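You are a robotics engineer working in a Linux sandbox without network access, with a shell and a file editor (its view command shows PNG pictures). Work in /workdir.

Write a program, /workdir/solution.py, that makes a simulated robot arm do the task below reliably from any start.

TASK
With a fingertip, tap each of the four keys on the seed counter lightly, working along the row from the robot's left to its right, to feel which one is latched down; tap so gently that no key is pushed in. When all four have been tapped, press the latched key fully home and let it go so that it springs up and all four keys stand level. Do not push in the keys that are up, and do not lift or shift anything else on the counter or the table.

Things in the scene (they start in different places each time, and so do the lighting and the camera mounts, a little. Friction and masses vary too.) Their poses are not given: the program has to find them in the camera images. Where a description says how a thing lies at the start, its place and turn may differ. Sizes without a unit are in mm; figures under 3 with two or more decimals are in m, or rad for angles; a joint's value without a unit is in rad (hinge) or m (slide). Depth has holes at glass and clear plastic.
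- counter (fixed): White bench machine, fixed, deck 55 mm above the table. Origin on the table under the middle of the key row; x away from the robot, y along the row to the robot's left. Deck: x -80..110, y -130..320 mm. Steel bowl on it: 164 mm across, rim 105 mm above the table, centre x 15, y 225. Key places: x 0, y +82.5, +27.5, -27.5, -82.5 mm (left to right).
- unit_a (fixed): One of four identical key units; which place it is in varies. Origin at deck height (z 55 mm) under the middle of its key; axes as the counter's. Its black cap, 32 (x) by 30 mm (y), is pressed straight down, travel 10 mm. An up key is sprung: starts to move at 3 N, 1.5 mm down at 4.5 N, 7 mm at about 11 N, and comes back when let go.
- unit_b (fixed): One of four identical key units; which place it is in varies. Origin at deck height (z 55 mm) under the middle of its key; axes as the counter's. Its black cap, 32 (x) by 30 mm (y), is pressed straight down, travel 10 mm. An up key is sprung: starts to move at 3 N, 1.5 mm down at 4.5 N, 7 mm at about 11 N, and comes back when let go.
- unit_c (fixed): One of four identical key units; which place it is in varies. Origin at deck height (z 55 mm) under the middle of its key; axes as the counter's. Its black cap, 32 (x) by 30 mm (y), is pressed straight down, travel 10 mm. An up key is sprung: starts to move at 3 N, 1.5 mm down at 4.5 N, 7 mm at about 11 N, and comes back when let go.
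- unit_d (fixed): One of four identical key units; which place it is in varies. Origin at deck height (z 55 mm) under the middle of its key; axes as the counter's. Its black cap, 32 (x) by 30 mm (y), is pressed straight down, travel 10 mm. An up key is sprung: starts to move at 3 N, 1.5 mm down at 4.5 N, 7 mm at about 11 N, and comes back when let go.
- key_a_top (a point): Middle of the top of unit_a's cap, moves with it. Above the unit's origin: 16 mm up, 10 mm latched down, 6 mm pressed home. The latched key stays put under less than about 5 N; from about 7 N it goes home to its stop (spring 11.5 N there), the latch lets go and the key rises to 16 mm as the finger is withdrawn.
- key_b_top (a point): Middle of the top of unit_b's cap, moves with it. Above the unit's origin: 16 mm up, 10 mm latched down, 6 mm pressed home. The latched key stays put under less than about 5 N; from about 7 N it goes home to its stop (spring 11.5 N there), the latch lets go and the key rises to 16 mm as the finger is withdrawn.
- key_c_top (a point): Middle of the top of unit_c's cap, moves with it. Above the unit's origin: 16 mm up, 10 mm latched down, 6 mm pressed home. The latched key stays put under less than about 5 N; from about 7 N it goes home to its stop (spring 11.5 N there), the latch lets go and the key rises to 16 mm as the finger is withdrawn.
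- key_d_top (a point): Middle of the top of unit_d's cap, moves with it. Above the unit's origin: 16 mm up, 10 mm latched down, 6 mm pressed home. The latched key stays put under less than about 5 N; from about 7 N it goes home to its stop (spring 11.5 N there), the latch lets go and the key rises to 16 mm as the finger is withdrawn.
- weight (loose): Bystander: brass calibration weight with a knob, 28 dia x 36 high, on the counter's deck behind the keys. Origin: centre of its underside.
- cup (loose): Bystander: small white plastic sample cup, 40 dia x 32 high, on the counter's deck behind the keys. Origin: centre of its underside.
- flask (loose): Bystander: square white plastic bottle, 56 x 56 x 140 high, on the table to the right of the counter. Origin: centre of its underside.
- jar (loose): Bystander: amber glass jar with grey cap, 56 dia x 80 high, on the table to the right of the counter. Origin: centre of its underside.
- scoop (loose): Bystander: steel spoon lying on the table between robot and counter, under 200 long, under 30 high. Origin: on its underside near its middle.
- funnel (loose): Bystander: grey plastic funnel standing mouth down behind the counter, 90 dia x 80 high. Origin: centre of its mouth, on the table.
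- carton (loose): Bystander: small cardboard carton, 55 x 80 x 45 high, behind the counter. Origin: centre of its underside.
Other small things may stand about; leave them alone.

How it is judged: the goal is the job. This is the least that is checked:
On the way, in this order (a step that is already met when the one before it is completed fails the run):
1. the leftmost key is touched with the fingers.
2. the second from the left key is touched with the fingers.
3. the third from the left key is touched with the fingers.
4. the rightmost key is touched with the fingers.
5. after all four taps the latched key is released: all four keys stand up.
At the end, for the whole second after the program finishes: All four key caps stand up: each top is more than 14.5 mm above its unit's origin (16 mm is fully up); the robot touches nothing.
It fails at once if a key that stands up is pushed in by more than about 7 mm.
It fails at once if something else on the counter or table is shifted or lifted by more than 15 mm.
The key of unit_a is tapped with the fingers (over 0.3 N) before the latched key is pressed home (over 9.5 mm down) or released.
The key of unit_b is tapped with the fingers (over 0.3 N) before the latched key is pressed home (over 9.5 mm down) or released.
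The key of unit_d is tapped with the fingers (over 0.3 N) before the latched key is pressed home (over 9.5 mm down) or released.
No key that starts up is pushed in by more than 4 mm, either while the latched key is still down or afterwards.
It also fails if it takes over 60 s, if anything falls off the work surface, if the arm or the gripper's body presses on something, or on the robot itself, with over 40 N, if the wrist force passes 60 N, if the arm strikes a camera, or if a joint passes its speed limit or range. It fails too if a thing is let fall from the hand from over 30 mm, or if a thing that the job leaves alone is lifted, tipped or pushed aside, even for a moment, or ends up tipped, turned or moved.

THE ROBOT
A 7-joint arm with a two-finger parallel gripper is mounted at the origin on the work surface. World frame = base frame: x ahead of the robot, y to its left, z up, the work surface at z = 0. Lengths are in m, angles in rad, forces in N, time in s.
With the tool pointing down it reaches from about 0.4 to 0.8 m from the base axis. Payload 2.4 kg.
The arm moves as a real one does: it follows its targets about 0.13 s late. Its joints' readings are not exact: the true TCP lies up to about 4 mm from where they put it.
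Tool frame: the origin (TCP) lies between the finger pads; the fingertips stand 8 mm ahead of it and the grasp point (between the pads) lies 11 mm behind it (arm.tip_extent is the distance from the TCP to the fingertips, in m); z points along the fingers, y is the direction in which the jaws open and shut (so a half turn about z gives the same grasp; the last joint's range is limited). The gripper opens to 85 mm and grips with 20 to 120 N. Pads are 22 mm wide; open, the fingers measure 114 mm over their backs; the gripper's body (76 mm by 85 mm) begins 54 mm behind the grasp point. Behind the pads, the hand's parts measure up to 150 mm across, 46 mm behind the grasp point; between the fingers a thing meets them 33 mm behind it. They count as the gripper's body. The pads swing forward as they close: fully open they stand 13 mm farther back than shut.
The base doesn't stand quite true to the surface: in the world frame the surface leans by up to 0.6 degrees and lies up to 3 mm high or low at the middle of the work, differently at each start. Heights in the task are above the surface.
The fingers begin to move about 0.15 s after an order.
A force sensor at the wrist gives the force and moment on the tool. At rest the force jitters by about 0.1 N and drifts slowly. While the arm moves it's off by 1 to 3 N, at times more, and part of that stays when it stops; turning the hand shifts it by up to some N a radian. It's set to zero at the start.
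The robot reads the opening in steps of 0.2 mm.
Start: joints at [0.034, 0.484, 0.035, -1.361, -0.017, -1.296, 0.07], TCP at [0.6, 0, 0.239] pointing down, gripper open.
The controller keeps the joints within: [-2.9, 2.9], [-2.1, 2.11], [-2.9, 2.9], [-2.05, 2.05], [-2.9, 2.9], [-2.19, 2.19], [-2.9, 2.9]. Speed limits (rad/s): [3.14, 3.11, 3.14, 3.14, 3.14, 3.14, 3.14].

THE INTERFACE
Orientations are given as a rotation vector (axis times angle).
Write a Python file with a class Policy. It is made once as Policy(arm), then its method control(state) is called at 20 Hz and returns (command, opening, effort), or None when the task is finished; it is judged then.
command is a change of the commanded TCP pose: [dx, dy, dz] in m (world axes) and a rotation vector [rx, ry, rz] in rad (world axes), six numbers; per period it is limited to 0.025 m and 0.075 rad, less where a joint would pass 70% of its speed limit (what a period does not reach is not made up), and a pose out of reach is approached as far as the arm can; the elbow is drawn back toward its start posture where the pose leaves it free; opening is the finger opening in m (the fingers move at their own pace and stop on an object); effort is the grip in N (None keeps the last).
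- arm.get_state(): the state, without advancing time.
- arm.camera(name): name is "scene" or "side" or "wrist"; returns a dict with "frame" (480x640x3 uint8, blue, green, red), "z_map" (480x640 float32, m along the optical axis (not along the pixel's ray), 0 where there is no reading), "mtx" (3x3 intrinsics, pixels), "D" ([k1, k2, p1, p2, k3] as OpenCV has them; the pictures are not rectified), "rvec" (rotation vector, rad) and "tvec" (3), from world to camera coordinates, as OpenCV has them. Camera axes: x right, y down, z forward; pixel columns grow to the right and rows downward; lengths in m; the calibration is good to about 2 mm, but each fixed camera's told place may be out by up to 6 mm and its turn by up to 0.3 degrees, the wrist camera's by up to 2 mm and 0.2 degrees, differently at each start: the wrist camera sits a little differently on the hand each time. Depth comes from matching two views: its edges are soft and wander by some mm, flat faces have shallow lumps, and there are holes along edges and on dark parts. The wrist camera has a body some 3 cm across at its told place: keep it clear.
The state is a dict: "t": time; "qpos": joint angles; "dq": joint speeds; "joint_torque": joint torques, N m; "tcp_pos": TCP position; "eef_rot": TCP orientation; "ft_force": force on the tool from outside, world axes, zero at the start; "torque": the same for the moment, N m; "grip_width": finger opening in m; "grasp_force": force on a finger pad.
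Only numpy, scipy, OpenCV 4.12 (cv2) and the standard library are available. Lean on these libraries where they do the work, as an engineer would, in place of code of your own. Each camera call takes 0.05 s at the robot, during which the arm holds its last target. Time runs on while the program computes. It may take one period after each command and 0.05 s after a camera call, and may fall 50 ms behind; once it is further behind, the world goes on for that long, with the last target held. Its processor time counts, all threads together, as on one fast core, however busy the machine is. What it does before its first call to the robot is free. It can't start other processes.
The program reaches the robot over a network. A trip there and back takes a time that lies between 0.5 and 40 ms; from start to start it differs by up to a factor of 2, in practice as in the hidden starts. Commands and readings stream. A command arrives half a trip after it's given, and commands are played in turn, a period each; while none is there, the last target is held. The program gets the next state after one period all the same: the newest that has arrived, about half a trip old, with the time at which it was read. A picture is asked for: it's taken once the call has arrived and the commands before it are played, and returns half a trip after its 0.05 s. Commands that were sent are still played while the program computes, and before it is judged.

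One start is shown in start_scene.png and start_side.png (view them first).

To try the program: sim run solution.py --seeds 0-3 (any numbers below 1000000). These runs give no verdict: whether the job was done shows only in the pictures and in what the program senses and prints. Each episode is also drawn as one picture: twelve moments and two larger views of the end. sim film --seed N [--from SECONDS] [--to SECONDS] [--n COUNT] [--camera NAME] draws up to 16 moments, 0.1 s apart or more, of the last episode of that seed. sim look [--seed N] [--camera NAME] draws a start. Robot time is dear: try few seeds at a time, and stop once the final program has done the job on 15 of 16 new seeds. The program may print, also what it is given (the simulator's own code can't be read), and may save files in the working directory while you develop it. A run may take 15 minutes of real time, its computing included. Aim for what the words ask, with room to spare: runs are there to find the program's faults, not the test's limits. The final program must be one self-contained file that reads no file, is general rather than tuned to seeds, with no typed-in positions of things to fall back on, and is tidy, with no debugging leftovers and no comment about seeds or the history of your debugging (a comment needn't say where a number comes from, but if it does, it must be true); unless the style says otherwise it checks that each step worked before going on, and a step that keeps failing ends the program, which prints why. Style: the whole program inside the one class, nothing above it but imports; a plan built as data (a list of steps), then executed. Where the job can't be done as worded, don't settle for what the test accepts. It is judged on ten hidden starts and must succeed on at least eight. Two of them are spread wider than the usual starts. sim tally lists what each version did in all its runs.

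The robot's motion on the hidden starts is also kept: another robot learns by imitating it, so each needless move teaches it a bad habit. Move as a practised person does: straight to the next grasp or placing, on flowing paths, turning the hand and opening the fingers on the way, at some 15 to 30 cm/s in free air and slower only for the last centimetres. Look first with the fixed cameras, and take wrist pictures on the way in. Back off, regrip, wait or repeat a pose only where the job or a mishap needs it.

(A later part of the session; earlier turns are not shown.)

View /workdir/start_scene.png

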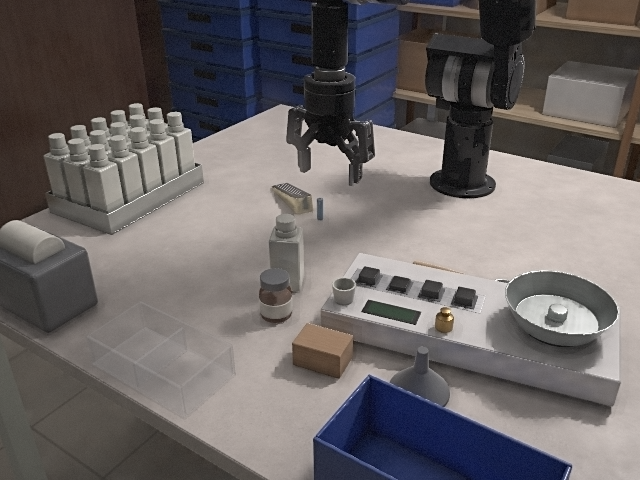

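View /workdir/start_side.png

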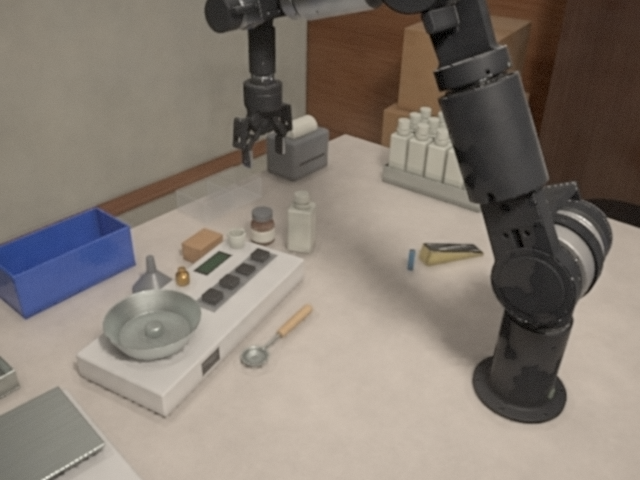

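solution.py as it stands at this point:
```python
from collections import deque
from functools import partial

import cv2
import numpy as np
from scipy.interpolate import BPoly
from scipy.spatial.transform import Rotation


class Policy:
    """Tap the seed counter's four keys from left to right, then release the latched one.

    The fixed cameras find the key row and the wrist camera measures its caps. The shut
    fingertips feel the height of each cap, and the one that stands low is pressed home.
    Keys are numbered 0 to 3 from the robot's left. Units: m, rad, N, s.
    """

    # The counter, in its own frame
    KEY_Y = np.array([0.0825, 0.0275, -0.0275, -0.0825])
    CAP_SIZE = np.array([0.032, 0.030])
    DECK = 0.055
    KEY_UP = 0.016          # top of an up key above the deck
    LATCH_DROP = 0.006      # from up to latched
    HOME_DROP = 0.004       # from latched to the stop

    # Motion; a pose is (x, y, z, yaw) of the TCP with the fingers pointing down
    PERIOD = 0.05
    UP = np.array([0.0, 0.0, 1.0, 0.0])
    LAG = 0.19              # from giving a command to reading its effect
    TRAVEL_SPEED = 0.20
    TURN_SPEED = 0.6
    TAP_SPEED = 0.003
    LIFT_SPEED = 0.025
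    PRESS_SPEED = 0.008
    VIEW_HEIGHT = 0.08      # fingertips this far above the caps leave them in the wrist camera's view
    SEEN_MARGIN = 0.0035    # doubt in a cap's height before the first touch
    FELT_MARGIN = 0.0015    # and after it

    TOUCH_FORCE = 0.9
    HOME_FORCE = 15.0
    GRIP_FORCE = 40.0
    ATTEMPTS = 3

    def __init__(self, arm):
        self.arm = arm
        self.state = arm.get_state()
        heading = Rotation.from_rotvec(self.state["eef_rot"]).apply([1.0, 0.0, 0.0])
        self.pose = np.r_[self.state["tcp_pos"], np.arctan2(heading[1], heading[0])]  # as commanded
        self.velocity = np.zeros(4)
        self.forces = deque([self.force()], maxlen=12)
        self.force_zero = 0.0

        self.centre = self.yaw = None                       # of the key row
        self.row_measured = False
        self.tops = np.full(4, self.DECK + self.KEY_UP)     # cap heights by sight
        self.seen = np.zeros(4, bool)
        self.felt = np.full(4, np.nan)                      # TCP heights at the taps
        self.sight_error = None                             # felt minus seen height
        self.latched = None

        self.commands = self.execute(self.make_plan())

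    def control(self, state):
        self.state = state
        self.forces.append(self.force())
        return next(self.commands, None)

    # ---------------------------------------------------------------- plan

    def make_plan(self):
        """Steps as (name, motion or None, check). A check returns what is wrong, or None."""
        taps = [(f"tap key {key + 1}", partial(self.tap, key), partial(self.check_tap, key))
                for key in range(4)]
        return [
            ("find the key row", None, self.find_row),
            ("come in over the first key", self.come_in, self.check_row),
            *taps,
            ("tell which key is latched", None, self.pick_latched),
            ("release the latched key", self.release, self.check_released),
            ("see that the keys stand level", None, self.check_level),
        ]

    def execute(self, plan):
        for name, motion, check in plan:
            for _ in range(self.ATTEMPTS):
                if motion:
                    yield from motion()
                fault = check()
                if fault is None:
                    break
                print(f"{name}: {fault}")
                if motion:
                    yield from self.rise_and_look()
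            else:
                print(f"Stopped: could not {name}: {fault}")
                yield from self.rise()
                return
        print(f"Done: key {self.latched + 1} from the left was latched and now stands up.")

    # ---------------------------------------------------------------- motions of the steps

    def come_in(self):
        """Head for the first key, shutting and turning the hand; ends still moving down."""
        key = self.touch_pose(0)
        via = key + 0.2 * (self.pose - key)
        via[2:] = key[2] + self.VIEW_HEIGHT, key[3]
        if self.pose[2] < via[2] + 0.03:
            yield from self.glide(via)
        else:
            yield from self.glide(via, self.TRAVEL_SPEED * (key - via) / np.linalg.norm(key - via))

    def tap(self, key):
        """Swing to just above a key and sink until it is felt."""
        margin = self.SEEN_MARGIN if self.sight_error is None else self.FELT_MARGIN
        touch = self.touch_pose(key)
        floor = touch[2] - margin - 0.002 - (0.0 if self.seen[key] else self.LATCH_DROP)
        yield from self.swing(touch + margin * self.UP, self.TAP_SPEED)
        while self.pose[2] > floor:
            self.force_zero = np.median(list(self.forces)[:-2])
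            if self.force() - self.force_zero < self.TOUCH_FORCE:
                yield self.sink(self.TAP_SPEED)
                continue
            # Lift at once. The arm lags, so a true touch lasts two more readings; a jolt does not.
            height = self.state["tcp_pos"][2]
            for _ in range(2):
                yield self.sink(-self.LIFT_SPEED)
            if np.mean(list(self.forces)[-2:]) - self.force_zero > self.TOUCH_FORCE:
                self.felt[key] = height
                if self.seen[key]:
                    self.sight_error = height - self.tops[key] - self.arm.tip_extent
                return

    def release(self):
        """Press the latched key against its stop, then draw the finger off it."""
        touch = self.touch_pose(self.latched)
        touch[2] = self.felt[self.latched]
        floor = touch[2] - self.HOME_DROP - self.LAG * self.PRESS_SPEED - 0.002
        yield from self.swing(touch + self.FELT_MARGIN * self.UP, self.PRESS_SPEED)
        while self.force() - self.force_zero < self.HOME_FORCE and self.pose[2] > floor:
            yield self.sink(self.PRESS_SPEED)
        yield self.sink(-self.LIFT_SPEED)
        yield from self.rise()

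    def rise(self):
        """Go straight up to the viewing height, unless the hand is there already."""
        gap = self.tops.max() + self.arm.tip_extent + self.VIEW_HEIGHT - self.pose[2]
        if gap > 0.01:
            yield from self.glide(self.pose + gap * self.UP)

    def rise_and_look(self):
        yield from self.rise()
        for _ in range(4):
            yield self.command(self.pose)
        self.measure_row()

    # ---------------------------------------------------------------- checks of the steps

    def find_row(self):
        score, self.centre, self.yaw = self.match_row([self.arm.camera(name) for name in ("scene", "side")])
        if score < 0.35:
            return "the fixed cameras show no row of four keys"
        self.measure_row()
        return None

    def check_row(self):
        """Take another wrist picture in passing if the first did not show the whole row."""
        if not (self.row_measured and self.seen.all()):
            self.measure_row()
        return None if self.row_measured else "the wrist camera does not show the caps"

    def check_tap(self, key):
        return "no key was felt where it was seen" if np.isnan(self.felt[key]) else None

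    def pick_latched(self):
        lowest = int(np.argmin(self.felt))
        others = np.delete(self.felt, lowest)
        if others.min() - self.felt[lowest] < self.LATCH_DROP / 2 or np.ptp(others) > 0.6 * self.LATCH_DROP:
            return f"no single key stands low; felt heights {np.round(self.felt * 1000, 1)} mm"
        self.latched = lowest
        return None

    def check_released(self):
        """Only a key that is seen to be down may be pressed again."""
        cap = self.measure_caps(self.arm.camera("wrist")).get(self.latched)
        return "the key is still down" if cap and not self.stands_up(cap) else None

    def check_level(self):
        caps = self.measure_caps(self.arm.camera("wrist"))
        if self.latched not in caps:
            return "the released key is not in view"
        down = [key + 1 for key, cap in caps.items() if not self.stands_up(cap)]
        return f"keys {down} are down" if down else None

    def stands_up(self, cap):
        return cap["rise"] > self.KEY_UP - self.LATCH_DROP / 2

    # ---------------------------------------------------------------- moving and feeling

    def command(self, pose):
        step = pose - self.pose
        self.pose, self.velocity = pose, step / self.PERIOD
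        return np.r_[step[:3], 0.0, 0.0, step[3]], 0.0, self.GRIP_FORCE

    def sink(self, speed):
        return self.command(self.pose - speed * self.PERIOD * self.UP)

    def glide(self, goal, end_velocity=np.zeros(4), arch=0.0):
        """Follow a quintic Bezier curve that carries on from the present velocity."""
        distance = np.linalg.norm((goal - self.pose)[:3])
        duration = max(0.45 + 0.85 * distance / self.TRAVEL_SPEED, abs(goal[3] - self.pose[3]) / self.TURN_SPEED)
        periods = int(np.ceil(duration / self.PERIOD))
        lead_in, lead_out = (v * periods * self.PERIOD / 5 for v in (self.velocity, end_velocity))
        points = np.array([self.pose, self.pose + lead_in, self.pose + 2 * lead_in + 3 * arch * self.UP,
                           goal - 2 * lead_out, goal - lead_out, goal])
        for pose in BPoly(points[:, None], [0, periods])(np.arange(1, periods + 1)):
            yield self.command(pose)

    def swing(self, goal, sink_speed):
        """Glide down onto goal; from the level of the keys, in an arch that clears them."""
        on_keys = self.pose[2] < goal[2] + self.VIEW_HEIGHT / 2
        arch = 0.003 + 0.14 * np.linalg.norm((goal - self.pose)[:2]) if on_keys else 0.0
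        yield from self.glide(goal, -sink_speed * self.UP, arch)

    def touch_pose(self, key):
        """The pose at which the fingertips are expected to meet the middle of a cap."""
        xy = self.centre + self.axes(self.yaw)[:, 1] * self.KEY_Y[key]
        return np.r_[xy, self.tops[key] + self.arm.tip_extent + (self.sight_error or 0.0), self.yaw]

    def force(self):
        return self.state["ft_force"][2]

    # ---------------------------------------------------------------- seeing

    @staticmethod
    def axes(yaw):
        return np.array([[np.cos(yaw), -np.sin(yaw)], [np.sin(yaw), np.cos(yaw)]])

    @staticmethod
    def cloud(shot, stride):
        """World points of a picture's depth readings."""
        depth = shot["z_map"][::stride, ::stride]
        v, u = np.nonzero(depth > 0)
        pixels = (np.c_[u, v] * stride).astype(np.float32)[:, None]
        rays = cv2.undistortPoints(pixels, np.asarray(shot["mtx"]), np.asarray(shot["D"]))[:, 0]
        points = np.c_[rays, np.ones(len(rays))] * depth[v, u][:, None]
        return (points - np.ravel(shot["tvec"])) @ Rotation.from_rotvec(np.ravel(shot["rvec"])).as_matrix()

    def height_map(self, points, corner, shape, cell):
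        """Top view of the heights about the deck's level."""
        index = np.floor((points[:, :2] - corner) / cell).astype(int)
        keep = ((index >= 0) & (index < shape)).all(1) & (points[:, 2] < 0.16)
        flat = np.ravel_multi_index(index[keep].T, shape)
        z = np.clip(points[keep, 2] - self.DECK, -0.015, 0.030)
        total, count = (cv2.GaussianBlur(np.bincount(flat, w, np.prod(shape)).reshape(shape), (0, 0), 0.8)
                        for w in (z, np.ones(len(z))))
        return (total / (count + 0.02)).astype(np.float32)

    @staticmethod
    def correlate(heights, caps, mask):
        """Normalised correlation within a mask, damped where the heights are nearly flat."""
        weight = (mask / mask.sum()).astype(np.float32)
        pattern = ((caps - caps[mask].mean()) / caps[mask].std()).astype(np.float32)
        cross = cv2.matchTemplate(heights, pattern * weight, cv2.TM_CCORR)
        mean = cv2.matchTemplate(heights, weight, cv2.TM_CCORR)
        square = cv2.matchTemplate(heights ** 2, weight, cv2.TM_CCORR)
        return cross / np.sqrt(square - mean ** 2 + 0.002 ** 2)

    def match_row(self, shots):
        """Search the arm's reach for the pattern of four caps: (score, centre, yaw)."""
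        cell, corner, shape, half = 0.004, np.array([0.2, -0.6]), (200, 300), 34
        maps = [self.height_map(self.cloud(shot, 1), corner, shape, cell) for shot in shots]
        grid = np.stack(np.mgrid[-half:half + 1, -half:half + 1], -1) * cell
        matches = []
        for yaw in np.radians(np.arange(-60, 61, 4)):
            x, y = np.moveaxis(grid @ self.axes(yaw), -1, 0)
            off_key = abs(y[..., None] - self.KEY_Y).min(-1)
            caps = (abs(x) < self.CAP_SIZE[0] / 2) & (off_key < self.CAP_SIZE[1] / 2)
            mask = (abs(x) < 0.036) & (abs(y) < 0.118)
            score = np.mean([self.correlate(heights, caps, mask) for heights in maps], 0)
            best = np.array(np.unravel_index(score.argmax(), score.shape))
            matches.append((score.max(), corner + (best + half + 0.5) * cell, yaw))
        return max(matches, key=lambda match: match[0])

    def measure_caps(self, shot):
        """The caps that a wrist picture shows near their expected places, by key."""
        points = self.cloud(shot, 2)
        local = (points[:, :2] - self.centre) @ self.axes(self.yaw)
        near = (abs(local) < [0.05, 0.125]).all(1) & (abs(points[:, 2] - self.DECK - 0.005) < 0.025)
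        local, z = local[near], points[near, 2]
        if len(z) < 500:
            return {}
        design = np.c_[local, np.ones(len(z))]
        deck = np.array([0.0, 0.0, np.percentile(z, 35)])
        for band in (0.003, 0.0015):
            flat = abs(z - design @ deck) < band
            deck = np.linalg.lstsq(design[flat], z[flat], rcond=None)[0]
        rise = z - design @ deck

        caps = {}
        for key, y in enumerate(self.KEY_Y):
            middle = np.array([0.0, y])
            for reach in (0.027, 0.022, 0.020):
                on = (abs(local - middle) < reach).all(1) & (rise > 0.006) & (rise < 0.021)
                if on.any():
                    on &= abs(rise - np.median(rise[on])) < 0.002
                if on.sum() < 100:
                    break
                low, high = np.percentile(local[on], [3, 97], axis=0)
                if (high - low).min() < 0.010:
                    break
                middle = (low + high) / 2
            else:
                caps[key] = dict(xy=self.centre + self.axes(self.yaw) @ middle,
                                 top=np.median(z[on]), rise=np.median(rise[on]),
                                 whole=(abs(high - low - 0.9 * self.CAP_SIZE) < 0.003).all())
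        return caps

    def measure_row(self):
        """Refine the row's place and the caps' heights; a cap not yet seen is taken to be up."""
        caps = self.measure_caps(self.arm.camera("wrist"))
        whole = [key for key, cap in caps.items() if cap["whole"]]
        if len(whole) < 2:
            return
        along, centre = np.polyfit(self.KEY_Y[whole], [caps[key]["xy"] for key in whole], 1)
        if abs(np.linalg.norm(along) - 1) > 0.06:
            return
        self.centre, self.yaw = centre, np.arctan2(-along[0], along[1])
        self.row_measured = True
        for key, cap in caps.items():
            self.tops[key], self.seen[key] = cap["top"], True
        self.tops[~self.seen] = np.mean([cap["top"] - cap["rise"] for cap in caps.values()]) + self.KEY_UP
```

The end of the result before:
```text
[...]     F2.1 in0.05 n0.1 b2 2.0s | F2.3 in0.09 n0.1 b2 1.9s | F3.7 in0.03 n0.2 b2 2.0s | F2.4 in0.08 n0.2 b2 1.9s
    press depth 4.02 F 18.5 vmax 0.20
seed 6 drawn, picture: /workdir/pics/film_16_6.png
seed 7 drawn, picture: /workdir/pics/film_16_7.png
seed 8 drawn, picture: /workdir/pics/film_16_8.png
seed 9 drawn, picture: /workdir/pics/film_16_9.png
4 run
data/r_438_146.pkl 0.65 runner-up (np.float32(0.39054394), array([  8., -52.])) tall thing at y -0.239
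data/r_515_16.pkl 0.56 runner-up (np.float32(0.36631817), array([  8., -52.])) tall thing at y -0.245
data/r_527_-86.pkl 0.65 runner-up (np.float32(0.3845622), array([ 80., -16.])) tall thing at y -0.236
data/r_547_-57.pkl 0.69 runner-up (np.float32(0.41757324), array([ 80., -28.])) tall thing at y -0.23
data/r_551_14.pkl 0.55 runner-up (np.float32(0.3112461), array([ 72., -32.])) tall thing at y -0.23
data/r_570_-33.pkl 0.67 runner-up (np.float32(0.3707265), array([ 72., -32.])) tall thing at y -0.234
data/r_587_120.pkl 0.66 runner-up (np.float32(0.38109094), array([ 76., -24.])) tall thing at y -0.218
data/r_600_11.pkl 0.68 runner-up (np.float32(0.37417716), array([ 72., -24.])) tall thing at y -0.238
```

```bash
cd /workdir; cat > t.py <<'E'
import pickle,numpy as np,glob,cv2
from solution import Policy
for f in sorted(glob.glob('data/r_*.pkl')):
  N,L,fx,sh=pickle.load(open(f,'rb')); p=Policy.__new__(Policy); true=np.array(f[7:-4].split('_'),float)
  for x in fx:
    s,c,y=p.match_row([x])
    cell, corner, shape, half = 0.004, np.array([0.2, -0.6]), (200, 300), 34
    maps=[p.height_map(p.cloud(x,1),corner,shape,cell)]; grid=np.stack(np.mgrid[-half:half+1,-half:half+1],-1)*cell; ru=(0,)
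    for yaw in np.radians(np.arange(-60,61,4)):
        X,Y=np.moveaxis(grid@p.axes(yaw),-1,0); caps=(abs(X)<.016)&(abs(Y[...,None]-p.KEY_Y).min(-1)<.015); m=(abs(X)<.036)&(abs(Y)<.118)
        S=np.mean([p.correlate(h,caps,m) for h in maps],0); G=corner+(np.stack(np.indices(S.shape),-1)+half+.5)*cell
        S[np.linalg.norm(G-c,axis=-1)<.025]=0
        if S.max()>ru[0]: ru=(S.max(),np.round((G.reshape(-1,2)[S.argmax()]-c)*1e3))
    print(f,'%.2f'%s,'err',np.round(c*1e3-true),round(np.degrees(y)),'runner-up %.2f'%ru[0],ru[1])
E
python3 t.py
```

View /workdir/pics/film_16_8.png

```text
data/r_438_146.pkl 0.69 err [-4. -4.] 8 runner-up 0.54 [360. 148.]
data/r_438_146.pkl 0.72 err [ -4. -12.] 8 runner-up 0.54 [396. 184.]
data/r_515_16.pkl 0.68 err [-13.   2.] 8 runner-up 0.45 [ 12. -56.]
data/r_515_16.pkl 0.59 err [3. 2.] 8 runner-up 0.48 [316. 316.]
data/r_527_-86.pkl 0.69 err [-5. -4.] 4 runner-up 0.51 [268. 448.]
data/r_527_-86.pkl 0.60 err [-5. -4.] 4 runner-up 0.53 [308. 444.]
data/r_547_-57.pkl 0.71 err [-5. -5.] -4 runner-up 0.51 [248. 380.]
data/r_547_-57.pkl 0.71 err [-5. -1.] -4 runner-up 0.57 [292. 400.]
data/r_551_14.pkl 0.67 err [-9.  4.] -12 runner-up 0.51 [244. 272.]
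data/r_551_14.pkl 0.68 err [7. 4.] -12 runner-up 0.53 [280. 316.]
data/r_570_-33.pkl 0.66 err [-8. -5.] -12 runner-up 0.54 [224. 324.]
data/r_570_-33.pkl 0.70 err [-4. -1.] -12 runner-up 0.50 [264. 364.]
data/r_587_120.pkl 0.72 err [-9.  2.] -8 runner-up 0.54 [204. 168.]
data/r_587_120.pkl 0.68 err [-1.  2.] -8 runner-up 0.46 [244. 244.]
data/r_600_11.pkl 0.71 err [-6. -5.] -8 runner-up 0.46 [192. 320.]
data/r_600_11.pkl 0.70 err [-2. -5.] -4 runner-up 0.51 [236. 344.]
```

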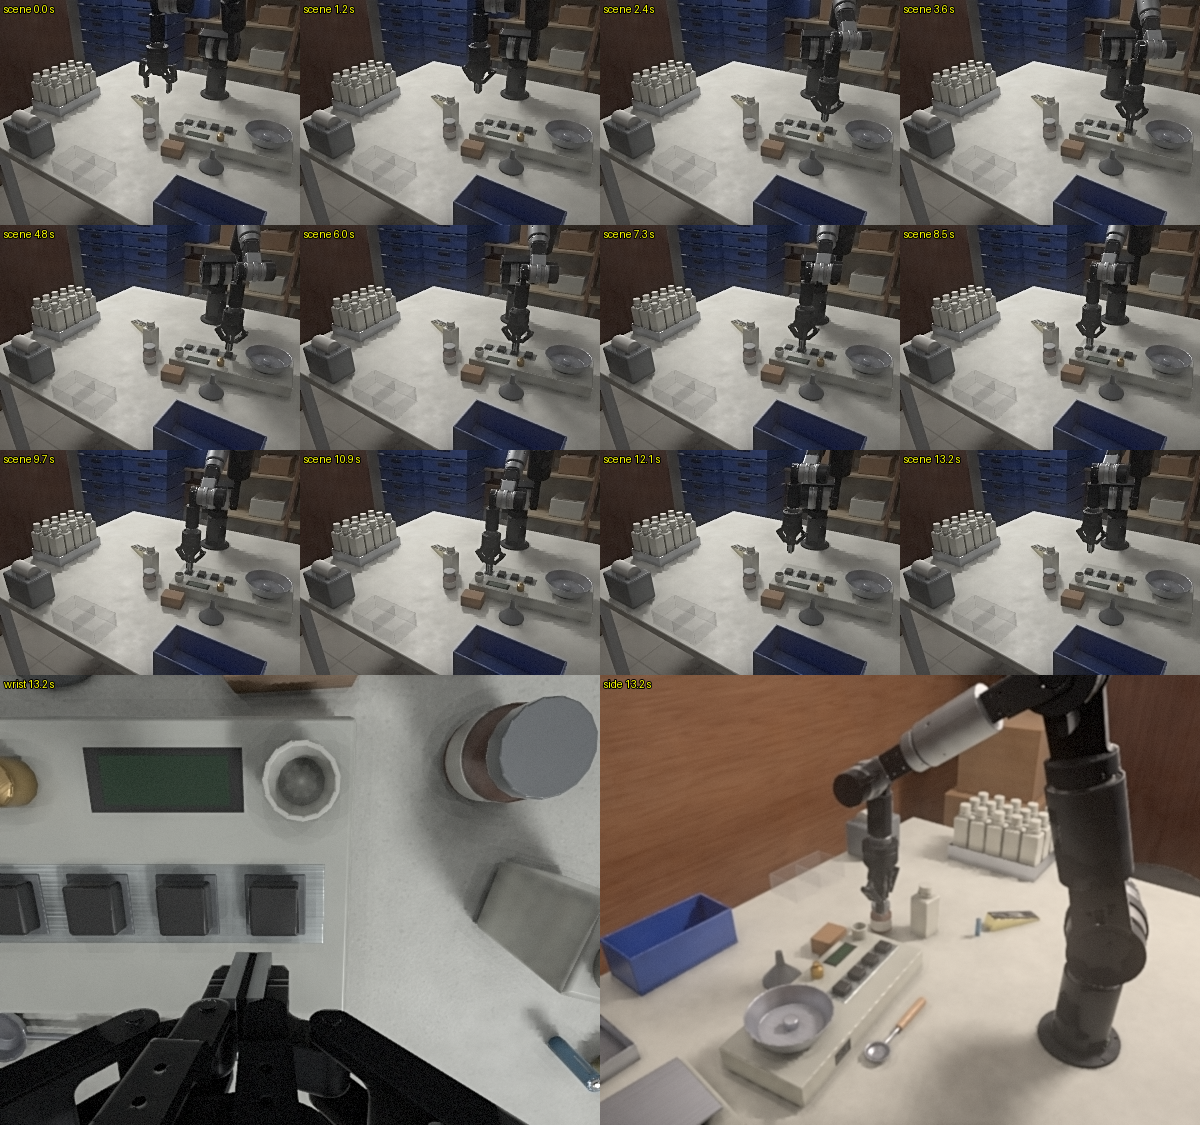

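```bash
cd /workdir; cp solution.py old.py; python3 - <<'E'
s=open('solution.py').read()
a="            score = np.mean([self.correlate(heights, caps, mask) for heights in maps], 0)\n"
assert a in s
s=s.replace(a,'''            # Widened peaks still coincide where the cameras' calibrations disagree by a centimetre or two.
            scores = [cv2.dilate(self.correlate(heights, caps, mask), np.ones((3, 3))) for heights in maps]
            score = cv2.blur(np.mean(scores, 0), (3, 3))
''')
a="        return cross / np.sqrt(square - mean ** 2 + 0.002 ** 2)\n"
s=s.replace(a,"        return cross / np.sqrt(square - mean ** 2 + 0.002 ** 2)\n")
open('solution.py','w').write(s)
E
cat > t.py <<'E'
import pickle,numpy as np,glob,cv2,solution,old
rng=np.random.default_rng(0)
for mag in (0,.005,.009):
  res={'old':[],'new':[]}
  for f in sorted(glob.glob('data/r_*.pkl')):
    N,L,fx,sh=pickle.load(open(f,'rb')); true=np.array(f[7:-4].split('_'),float)
    for r in range(6 if mag else 1):
      d=rng.normal(size=3); d*=mag/np.linalg.norm(d); g=[]
      for sg,x in zip((1,-1),fx):
        x=dict(x); x['tvec']=np.ravel(x['tvec'])+cv2.Rodrigues(np.array(x['rvec']))[0]@(sg*d); g.append(x)
      for n,m in (('old',old),('new',solution)):
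        p=m.Policy.__new__(m.Policy); s,p.centre,p.yaw=p.match_row(g)
        res[n].append((s,np.linalg.norm(p.centre*1e3-true),len(p.measure_caps(sh[0]))))
  for n,v in res.items(): v=np.array(v); print(mag,n,'min score %.2f'%v[:,0].min(),'worst errs',np.sort(v[:,1])[-4:].round(),'min caps',v[:,2].min())
E
python3 t.py
```

```text
0 old min score 0.55 worst errs [5. 5. 6. 9.] min caps 2.0
0 new min score 0.60 worst errs [5. 5. 6. 9.] min caps 2.0
0.005 old min score 0.44 worst errs [ 9.  9. 11. 11.] min caps 2.0
0.005 new min score 0.53 worst errs [9. 9. 9. 9.] min caps 2.0
0.009 old min score 0.32 worst errs [13. 14. 14. 16.] min caps 2.0
0.009 new min score 0.43 worst errs [9. 9. 9. 9.] min caps 2.0
```

```bash
cd /workdir; cat solution.py log_tail.py > faults.py; cat >> faults.py <<'E'

Logged = Policy
class Policy(Logged):
    rows=0; presses=0; spoiled=False
    def measure_row(s):
        s.rows+=1
        if s.rows>1: super().measure_row()
    def tap(s,key):
        if key==2 and not s.spoiled: s.spoiled=True; s.tops[2]+=0.007
        yield from super().tap(key)
    def release(s):
        s.presses+=1; s.HOME_FORCE=3.0 if s.presses==1 else 15.0
        yield from super().release()
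E
sim run faults.py --seeds 10; cat solution.py | sed -n 60,235p
```

```text
seed 10: ran (18.31 s, 0.18 s of it while the program computed)
  peaks (forces smoothed over 0.04 s; joint_speed as a share of its limit): {'wrist_N': 17.92, 'joint_speed': 0.14}
  printed:
    coarse 0.66 [594. -70.] -12
    t 1.11 caps {0: (15.6, 1), 1: (15.7, 1), 2: (15.7, 1), 3: (9.8, 1)}
    tap key 3: no key was felt where it was seen
    t 8.38 caps {0: (15.5, 1), 1: (15.6, 1), 2: (15.7, 1), 3: (9.7, 1)}
    t 13.78 caps {1: (15.5, 1), 2: (15.7, 1), 3: (9.8, 1)}
    release the latched key: the key is still down
    t 14.05 caps {1: (15.5, 1), 2: (15.6, 1), 3: (9.7, 1)}
    t 16.87 caps {1: (15.5, 1), 2: (15.6, 1), 3: (15.7, 1)}
    t 16.87 caps {1: (15.5, 1), 2: (15.7, 1), 3: (15.7, 1)}
    Done: key 4 from the left was latched and now stands up.
    row [599. -70.] -10.1 felt-seen [1.25 1.27 1.14 1.1 ]
    F2.5 in0.03 n0.2 b2 2.1s | F2.2 in0.04 n0.1 b2 1.7s | F2.5 in0.04 n0.2 b14 5.3s | F2.8 in0.02 n0.3 b2 1.7s
    press depth 3.99 F 17.8 vmax 0.19
seed 10 drawn, picture: /workdir/pics/film_17_10.png
1 run

        self.commands = self.execute(self.make_plan())

    def control(self, state):
        self.state = state
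        self.forces.append(self.force())
        return next(self.commands, None)

    # ---------------------------------------------------------------- plan

    def make_plan(self):
        """Steps as (name, motion or None, check). A check returns what is wrong, or None."""
        taps = [(f"tap key {key + 1}", partial(self.tap, key), partial(self.check_tap, key))
                for key in range(4)]
        return [
            ("find the key row", None, self.find_row),
            ("come in over the first key", self.come_in, self.check_row),
            *taps,
            ("tell which key is latched", None, self.pick_latched),
            ("release the latched key", self.release, self.check_released),
            ("see that the keys stand level", None, self.check_level),
        ]

    def execute(self, plan):
        for name, motion, check in plan:
            for _ in range(self.ATTEMPTS):
                if motion:
                    yield from motion()
                fault = check()
                if fault is None:
                    break
                print(f"{name}: {fault}")
                if motion:
                    yield from self.rise_and_look()
            else:
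                print(f"Stopped: could not {name}: {fault}")
                yield from self.rise()
                return
        print(f"Done: key {self.latched + 1} from the left was latched and now stands up.")

    # ---------------------------------------------------------------- motions of the steps

    def come_in(self):
        """Head for the first key, shutting and turning the hand; ends still moving down."""
        key = self.touch_pose(0)
        via = key + 0.2 * (self.pose - key)
        via[2:] = key[2] + self.VIEW_HEIGHT, key[3]
        if self.pose[2] < via[2] + 0.03:
            yield from self.glide(via)
        else:
            yield from self.glide(via, self.TRAVEL_SPEED * (key - via) / np.linalg.norm(key - via))

    def tap(self, key):
        """Swing to just above a key and sink until it is felt."""
        margin = self.SEEN_MARGIN if self.sight_error is None else self.FELT_MARGIN
        touch = self.touch_pose(key)
        floor = touch[2] - margin - 0.002 - (0.0 if self.seen[key] else self.LATCH_DROP)
        yield from self.swing(touch + margin * self.UP, self.TAP_SPEED)
        while self.pose[2] > floor:
            self.force_zero = np.median(list(self.forces)[:-2])
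            if self.force() - self.force_zero < self.TOUCH_FORCE:
                yield self.sink(self.TAP_SPEED)
                continue
            # Lift at once. The arm lags, so a true touch lasts two more readings; a jolt does not.
            height = self.state["tcp_pos"][2]
            for _ in range(2):
                yield self.sink(-self.LIFT_SPEED)
            if np.mean(list(self.forces)[-2:]) - self.force_zero > self.TOUCH_FORCE:
                self.felt[key] = height
                if self.seen[key]:
                    self.sight_error = height - self.tops[key] - self.arm.tip_extent
                return

    def release(self):
        """Press the latched key against its stop, then draw the finger off it."""
        touch = self.touch_pose(self.latched)
        touch[2] = self.felt[self.latched]
        floor = touch[2] - self.HOME_DROP - self.LAG * self.PRESS_SPEED - 0.002
        yield from self.swing(touch + self.FELT_MARGIN * self.UP, self.PRESS_SPEED)
        while self.force() - self.force_zero < self.HOME_FORCE and self.pose[2] > floor:
            yield self.sink(self.PRESS_SPEED)
        yield self.sink(-self.LIFT_SPEED)
        yield from self.rise()

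    def rise(self):
        """Go straight up to the viewing height, unless the hand is there already."""
        gap = self.tops.max() + self.arm.tip_extent + self.VIEW_HEIGHT - self.pose[2]
        if gap > 0.01:
            yield from self.glide(self.pose + gap * self.UP)

    def rise_and_look(self):
        yield from self.rise()
        for _ in range(4):
            yield self.command(self.pose)
        self.measure_row()

    # ---------------------------------------------------------------- checks of the steps

    def find_row(self):
        score, self.centre, self.yaw = self.match_row([self.arm.camera(name) for name in ("scene", "side")])
        if score < 0.35:
            return "the fixed cameras show no row of four keys"
        self.measure_row()
        return None

    def check_row(self):
        """Take another wrist picture in passing if the first did not show the whole row."""
        if not (self.row_measured and self.seen.all()):
            self.measure_row()
        return None if self.row_measured else "the wrist camera does not show the caps"

    def check_tap(self, key):
        return "no key was felt where it was seen" if np.isnan(self.felt[key]) else None

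    def pick_latched(self):
        lowest = int(np.argmin(self.felt))
        others = np.delete(self.felt, lowest)
        if others.min() - self.felt[lowest] < self.LATCH_DROP / 2 or np.ptp(others) > 0.6 * self.LATCH_DROP:
            return f"no single key stands low; felt heights {np.round(self.felt * 1000, 1)} mm"
        self.latched = lowest
        return None

    def check_released(self):
        """Only a key that is seen to be down may be pressed again."""
        cap = self.measure_caps(self.arm.camera("wrist")).get(self.latched)
        return "the key is still down" if cap and not self.stands_up(cap) else None

    def check_level(self):
        caps = self.measure_caps(self.arm.camera("wrist"))
        if self.latched not in caps:
            return "the released key is not in view"
        down = [key + 1 for key, cap in caps.items() if not self.stands_up(cap)]
        return f"keys {down} are down" if down else None

    def stands_up(self, cap):
        return cap["rise"] > self.KEY_UP - self.LATCH_DROP / 2

    # ---------------------------------------------------------------- moving and feeling

    def command(self, pose):
        step = pose - self.pose
        self.pose, self.velocity = pose, step / self.PERIOD
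        return np.r_[step[:3], 0.0, 0.0, step[3]], 0.0, self.GRIP_FORCE

    def sink(self, speed):
        return self.command(self.pose - speed * self.PERIOD * self.UP)

    def glide(self, goal, end_velocity=np.zeros(4), arch=0.0):
        """Follow a quintic Bezier curve that carries on from the present velocity."""
        distance = np.linalg.norm((goal - self.pose)[:3])
        duration = max(0.45 + 0.85 * distance / self.TRAVEL_SPEED, abs(goal[3] - self.pose[3]) / self.TURN_SPEED)
        periods = int(np.ceil(duration / self.PERIOD))
        lead_in, lead_out = (v * periods * self.PERIOD / 5 for v in (self.velocity, end_velocity))
        points = np.array([self.pose, self.pose + lead_in, self.pose + 2 * lead_in + 3 * arch * self.UP,
                           goal - 2 * lead_out, goal - lead_out, goal])
        for pose in BPoly(points[:, None], [0, periods])(np.arange(1, periods + 1)):
            yield self.command(pose)

    def swing(self, goal, sink_speed):
        """Glide down onto goal; from the level of the keys, in an arch that clears them."""
        on_keys = self.pose[2] < goal[2] + self.VIEW_HEIGHT / 2
        arch = 0.003 + 0.14 * np.linalg.norm((goal - self.pose)[:2]) if on_keys else 0.0
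        yield from self.glide(goal, -sink_speed * self.UP, arch)

    def touch_pose(self, key):
        """The pose at which the fingertips are expected to meet the middle of a cap."""
        xy = self.centre + self.axes(self.yaw)[:, 1] * self.KEY_Y[key]
        return np.r_[xy, self.tops[key] + self.arm.tip_extent + (self.sight_error or 0.0), self.yaw]

    def force(self):
        return self.state["ft_force"][2]

    # ---------------------------------------------------------------- seeing

    @staticmethod
    def axes(yaw):
```

```bash
cd /workdir; python3 - <<'E'
s=open('solution.py').read()
a=s.index("    def pick_latched"); b=s.index("    def check_released")
s=s[:a]+'''    def pick_latched(self):
        """The latched key is the one that, if raised, puts the felt heights on a straight line."""
        misfits = []
        for heights in self.felt + self.LATCH_DROP * np.eye(4):
            line = np.polyfit(self.KEY_Y, heights, 1)
            misfits.append(abs(heights - np.polyval(line, self.KEY_Y)).max())
        if min(misfits) > 0.0012:
            return f"no single key stands low; felt heights {np.round(self.felt * 1000, 1)} mm"
        self.latched = int(np.argmin(misfits))
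        return None

'''+s[b:]
open('solution.py','w').write(s)
import numpy as np
from solution import Policy as P
Y=P.KEY_Y
for true in range(4):
    felt=np.zeros(4); felt[true]=-.006
    print(true,[round(abs(h-np.polyval(np.polyfit(Y,h,1),Y)).max()*1e3,2) for h in felt+.006*np.eye(4)])
E
```

```text
0 [np.float64(0.0), np.float64(6.6), np.float64(4.8), np.float64(1.8)]
1 [np.float64(6.6), np.float64(0.0), np.float64(5.4), np.float64(4.8)]
2 [np.float64(4.8), np.float64(5.4), np.float64(0.0), np.float64(6.6)]
3 [np.float64(1.8), np.float64(4.8), np.float64(6.6), np.float64(0.0)]
```

```bash
cd /workdir; python3 - <<'E'
s=open('solution.py').read()
a=s.index("    def pick_latched"); b=s.index("    def check_released")
s=s[:a]+'''    def pick_latched(self):
        """Take the lowest key, if it lies the latch's drop under the line through the other three."""
        lowest = int(np.argmin(self.felt))
        others = np.arange(4) != lowest
        line = np.polyfit(self.KEY_Y[others], self.felt[others], 1)
        drop = np.polyval(line, self.KEY_Y[lowest]) - self.felt[lowest]
        if abs(drop - self.LATCH_DROP) > self.LATCH_DROP / 2:
            return f"no single key stands low; felt heights {np.round(self.felt * 1000, 1)} mm"
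        self.latched = lowest
        return None

'''+s[b:]
open('solution.py','w').write(s)
E
sim run solution.py --seeds 100-107
```

```text
seed 100: ran (12.5 s, 0.18 s of it while the program computed)
  peaks (forces smoothed over 0.04 s; joint_speed as a share of its limit): {'wrist_N': 18.9, 'joint_speed': 0.2}
  printed:
    Done: key 1 from the left was latched and now stands up.
seed 101: ran (12.98 s, 0.18 s of it while the program computed)
  peaks (forces smoothed over 0.04 s; joint_speed as a share of its limit): {'wrist_N': 17.62, 'joint_speed': 0.15}
  printed:
    Done: key 2 from the left was latched and now stands up.
seed 102: ran (12.47 s, 0.19 s of it while the program computed)
  peaks (forces smoothed over 0.04 s; joint_speed as a share of its limit): {'wrist_N': 18.25, 'joint_speed': 0.16}
  printed:
    Done: key 1 from the left was latched and now stands up.
seed 103: ran (13.71 s, 0.19 s of it while the program computed)
  peaks (forces smoothed over 0.04 s; joint_speed as a share of its limit): {'wrist_N': 18.76, 'joint_speed': 0.17}
  printed:
    Done: key 3 from the left was latched and now stands up.
seed 104: ran (12.48 s, 0.2 s of it while the program computed)
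  peaks (forces smoothed over 0.04 s; joint_speed as a share of its limit): {'wrist_N': 18.47, 'joint_speed': 0.19}
  printed:
    Done: key 2 from the left was latched and now stands up.
seed 105: ran (12.36 s, 0.17 s of it while the program computed)
  peaks (forces smoothed over 0.04 s; joint_speed as a share of its limit): {'wrist_N': 18.12, 'joint_speed': 0.15}
  printed:
    Done: key 2 from the left was latched and now stands up.
seed 106: ran (13.69 s, 0.2 s of it while the program computed)
  peaks (forces smoothed over 0.04 s; joint_speed as a share of its limit): {'wrist_N': 17.38, 'joint_speed': 0.14}
  printed:
    Done: key 1 from the left was latched and now stands up.
seed 107: ran (11.82 s, 0.19 s of it while the program computed)
  peaks (forces smoothed over 0.04 s; joint_speed as a share of its limit): {'wrist_N': 18.33, 'joint_speed': 0.14}
  printed:
    Done: key 4 from the left was latched and now stands up.
seed 100 drawn, picture: /workdir/pics/film_25_100.png
seed 101 drawn, picture: /workdir/pics/film_25_101.png
seed 102 drawn, picture: /workdir/pics/film_25_102.png
seed 103 drawn, picture: /workdir/pics/film_25_103.png
seed 104 drawn, picture: /workdir/pics/film_25_104.png
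seed 105 drawn, picture: /workdir/pics/film_25_105.png
seed 106 drawn, picture: /workdir/pics/film_25_106.png
seed 107 drawn, picture: /workdir/pics/film_25_107.png
8 run
```

```bash
cd /workdir; sim run solution.py --seeds 108-115; sim tally; python3 -c "
import cv2,glob,numpy as np
f=sorted(glob.glob('pics/film_*_1[01][0-9].png'),key=lambda s:s[-7:])
I=[cv2.resize(cv2.imread(x)[675:],None,fx=.55,fy=.55,interpolation=3) for x in f]
I+= [0*I[0]]*2
cv2.imwrite('a.png',np.vstack([np.hstack(I[i:i+3]) for i in range(0,18,3)]))"; sim film --seed 106 --from 2.4 --to 11.6 --n 16 --camera wrist
```

View /workdir/a.png

```text
seed 108: ran (12.62 s, 0.2 s of it while the program computed)
  peaks (forces smoothed over 0.04 s; joint_speed as a share of its limit): {'wrist_N': 19.0, 'joint_speed': 0.16}
  printed:
    Done: key 3 from the left was latched and now stands up.
seed 109: ran (12.71 s, 0.19 s of it while the program computed)
  peaks (forces smoothed over 0.04 s; joint_speed as a share of its limit): {'wrist_N': 18.15, 'joint_speed': 0.15}
  printed:
    Done: key 2 from the left was latched and now stands up.
seed 110: ran (13.45 s, 0.21 s of it while the program computed)
  peaks (forces smoothed over 0.04 s; joint_speed as a share of its limit): {'wrist_N': 18.45, 'joint_speed': 0.15}
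  printed:
    Done: key 1 from the left was latched and now stands up.
seed 111: ran (12.07 s, 0.19 s of it while the program computed)
  peaks (forces smoothed over 0.04 s; joint_speed as a share of its limit): {'wrist_N': 18.39, 'joint_speed': 0.14}
  printed:
    Done: key 4 from the left was latched and now stands up.
seed 112: ran (12.81 s, 0.16 s of it while the program computed)
  peaks (forces smoothed over 0.04 s; joint_speed as a share of its limit): {'wrist_N': 19.11, 'joint_speed': 0.2}
  printed:
    Done: key 3 from the left was latched and now stands up.
seed 113: ran (13.27 s, 0.17 s of it while the program computed)
  peaks (forces smoothed over 0.04 s; joint_speed as a share of its limit): {'wrist_N': 19.72, 'joint_speed': 0.18}
  printed:
    Done: key 1 from the left was latched and now stands up.
seed 114: ran (12.77 s, 0.2 s of it while the program computed)
  peaks (forces smoothed over 0.04 s; joint_speed as a share of its limit): {'wrist_N': 17.79, 'joint_speed': 0.14}
  printed:
    Done: key 2 from the left was latched and now stands up.
seed 115: ran (12.57 s, 0.19 s of it while the program computed)
  peaks (forces smoothed over 0.04 s; joint_speed as a share of its limit): {'wrist_N': 18.47, 'joint_speed': 0.12}
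  printed:
    Done: key 3 from the left was latched and now stands up.
seed 108 drawn, picture: /workdir/pics/film_33_108.png
seed 109 drawn, picture: /workdir/pics/film_33_109.png
seed 110 drawn, picture: /workdir/pics/film_33_110.png
seed 111 drawn, picture: /workdir/pics/film_33_111.png
seed 112 drawn, picture: /workdir/pics/film_33_112.png
seed 113 drawn, picture: /workdir/pics/film_33_113.png
seed 114 drawn, picture: /workdir/pics/film_33_114.png
seed 115 drawn, picture: /workdir/pics/film_33_115.png
8 run
version 1, grab.py: 6 runs, on seeds 0-5; peak wrist force 0 N, highest fall 0 mm, largest shift of a thing to be left alone 0 mm
version 2, exp.py: 2 runs, on seeds 0-1; peak wrist force 18 N, highest fall 0 mm, largest shift of a thing to be left alone 0 mm
version 3, logged.py: 4 runs, on seeds 2-5; peak wrist force 28 N, highest fall 0 mm, largest shift of a thing to be left alone 0 mm
version 4, logged.py: 4 runs, on seeds 6-9; peak wrist force 19 N, highest fall 0 mm, largest shift of a thing to be left alone 0 mm
version 5, faults.py: 1 runs, on seeds 10; peak wrist force 18 N, highest fall 0 mm, largest shift of a thing to be left alone 0 mm
version 6, solution.py as it stands: 16 runs, on seeds 100-115; peak wrist force 20 N, highest fall 0 mm, largest shift of a thing to be left alone 0 mm
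picture: /workdir/pics/part_0_106.png
```

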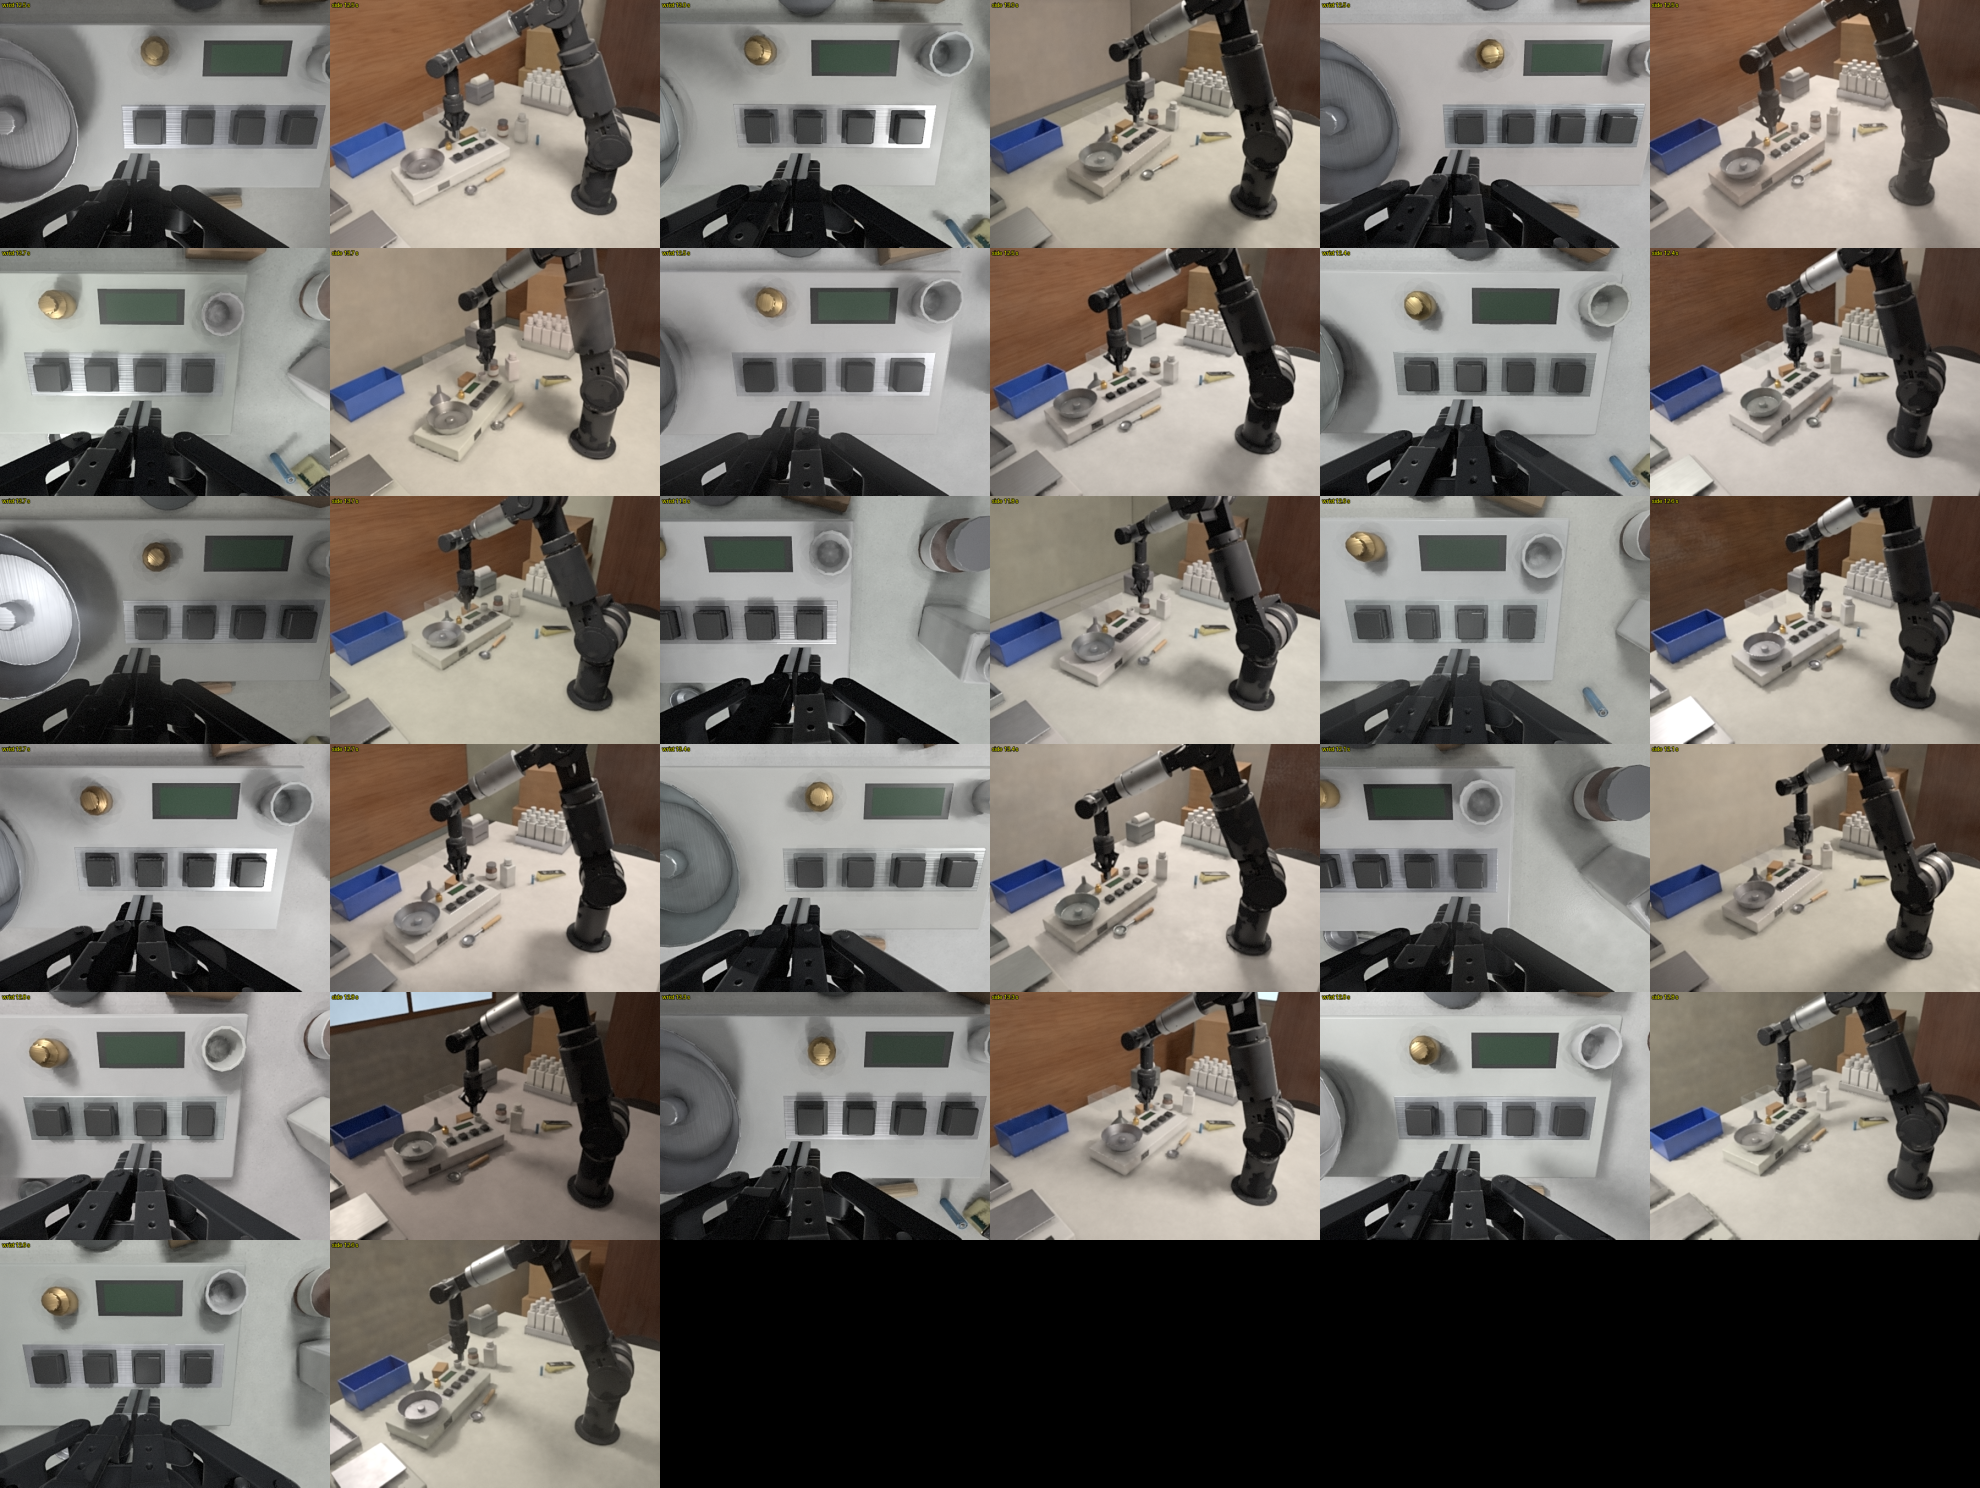

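View /workdir/pics/part_0_106.png

```bash
cd /workdir; rm -rf old.py exp.py exp_tail.py faults.py logged.py log_tail.py grab.py t.py v.py show.py a.png b.png data __pycache__; sed -n 1,62p solution.py
```

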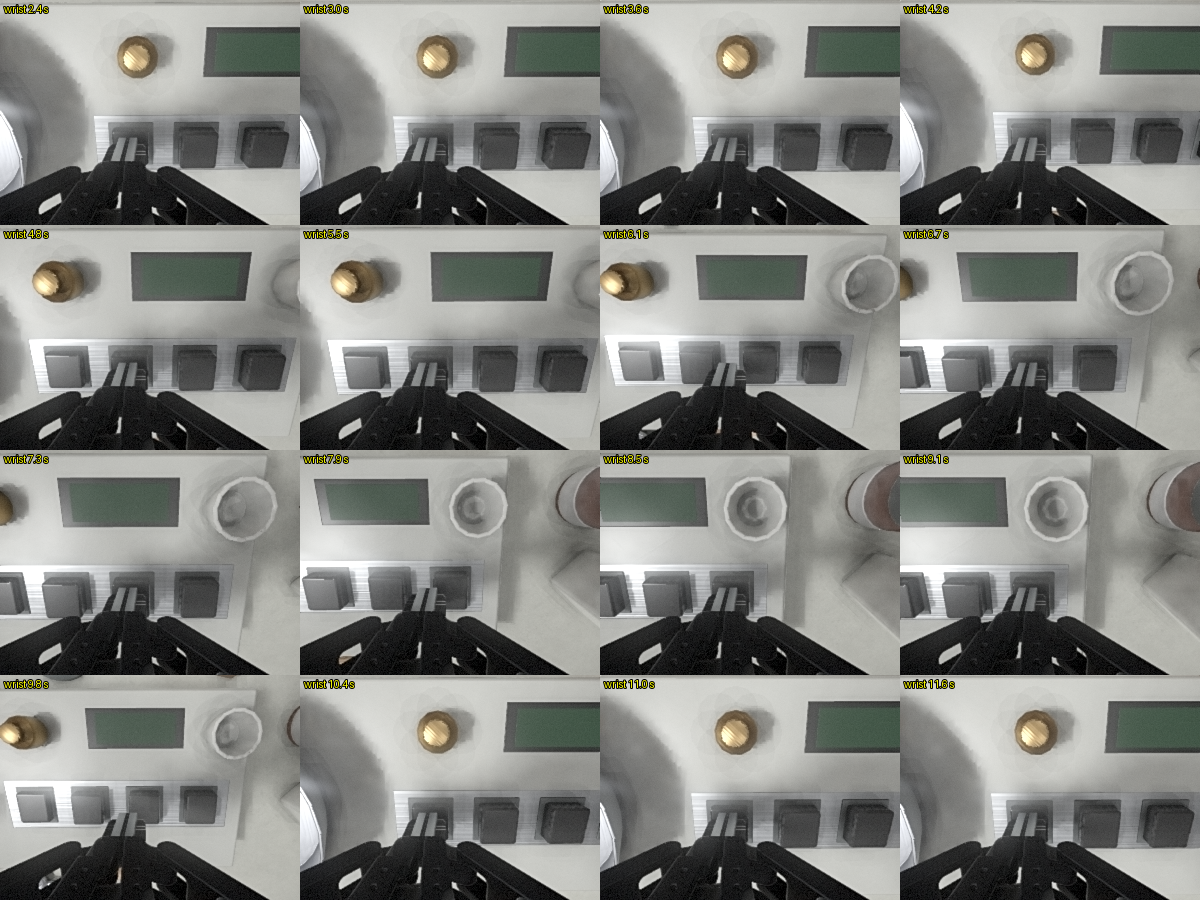

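```text
from collections import deque
from functools import partial

import cv2
import numpy as np
from scipy.interpolate import BPoly
from scipy.spatial.transform import Rotation


class Policy:
    """Tap the seed counter's four keys from left to right, then release the latched one.

    The fixed cameras find the key row and the wrist camera measures its caps. The shut
    fingertips feel the height of each cap, and the one that stands low is pressed home.
    Keys are numbered 0 to 3 from the robot's left. Units: m, rad, N, s.
    """

    # The counter, in its own frame
    KEY_Y = np.array([0.0825, 0.0275, -0.0275, -0.0825])
    CAP_SIZE = np.array([0.032, 0.030])
    DECK = 0.055
    KEY_UP = 0.016          # top of an up key above the deck
    LATCH_DROP = 0.006      # from up to latched
    HOME_DROP = 0.004       # from latched to the stop

    # Motion; a pose is (x, y, z, yaw) of the TCP with the fingers pointing down
    PERIOD = 0.05
    UP = np.array([0.0, 0.0, 1.0, 0.0])
    LAG = 0.19              # from giving a command to reading its effect
    TRAVEL_SPEED = 0.20
    TURN_SPEED = 0.6
    TAP_SPEED = 0.003
    LIFT_SPEED = 0.025
    PRESS_SPEED = 0.008
    VIEW_HEIGHT = 0.08      # fingertips this far above the caps leave them in the wrist camera's view
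    SEEN_MARGIN = 0.0035    # doubt in a cap's height before the first touch
    FELT_MARGIN = 0.0015    # and after it

    TOUCH_FORCE = 0.9
    HOME_FORCE = 15.0
    GRIP_FORCE = 40.0
    ATTEMPTS = 3

    def __init__(self, arm):
        self.arm = arm
        self.state = arm.get_state()
        heading = Rotation.from_rotvec(self.state["eef_rot"]).apply([1.0, 0.0, 0.0])
        self.pose = np.r_[self.state["tcp_pos"], np.arctan2(heading[1], heading[0])]  # as commanded
        self.velocity = np.zeros(4)
        self.forces = deque([self.force()], maxlen=12)
        self.force_zero = 0.0

        self.centre = self.yaw = None                       # of the key row
        self.row_measured = False
        self.tops = np.full(4, self.DECK + self.KEY_UP)     # cap heights by sight
        self.seen = np.zeros(4, bool)
        self.felt = np.full(4, np.nan)                      # TCP heights at the taps
        self.sight_error = None                             # felt minus seen height
        self.latched = None

        self.commands = self.execute(self.make_plan())
```

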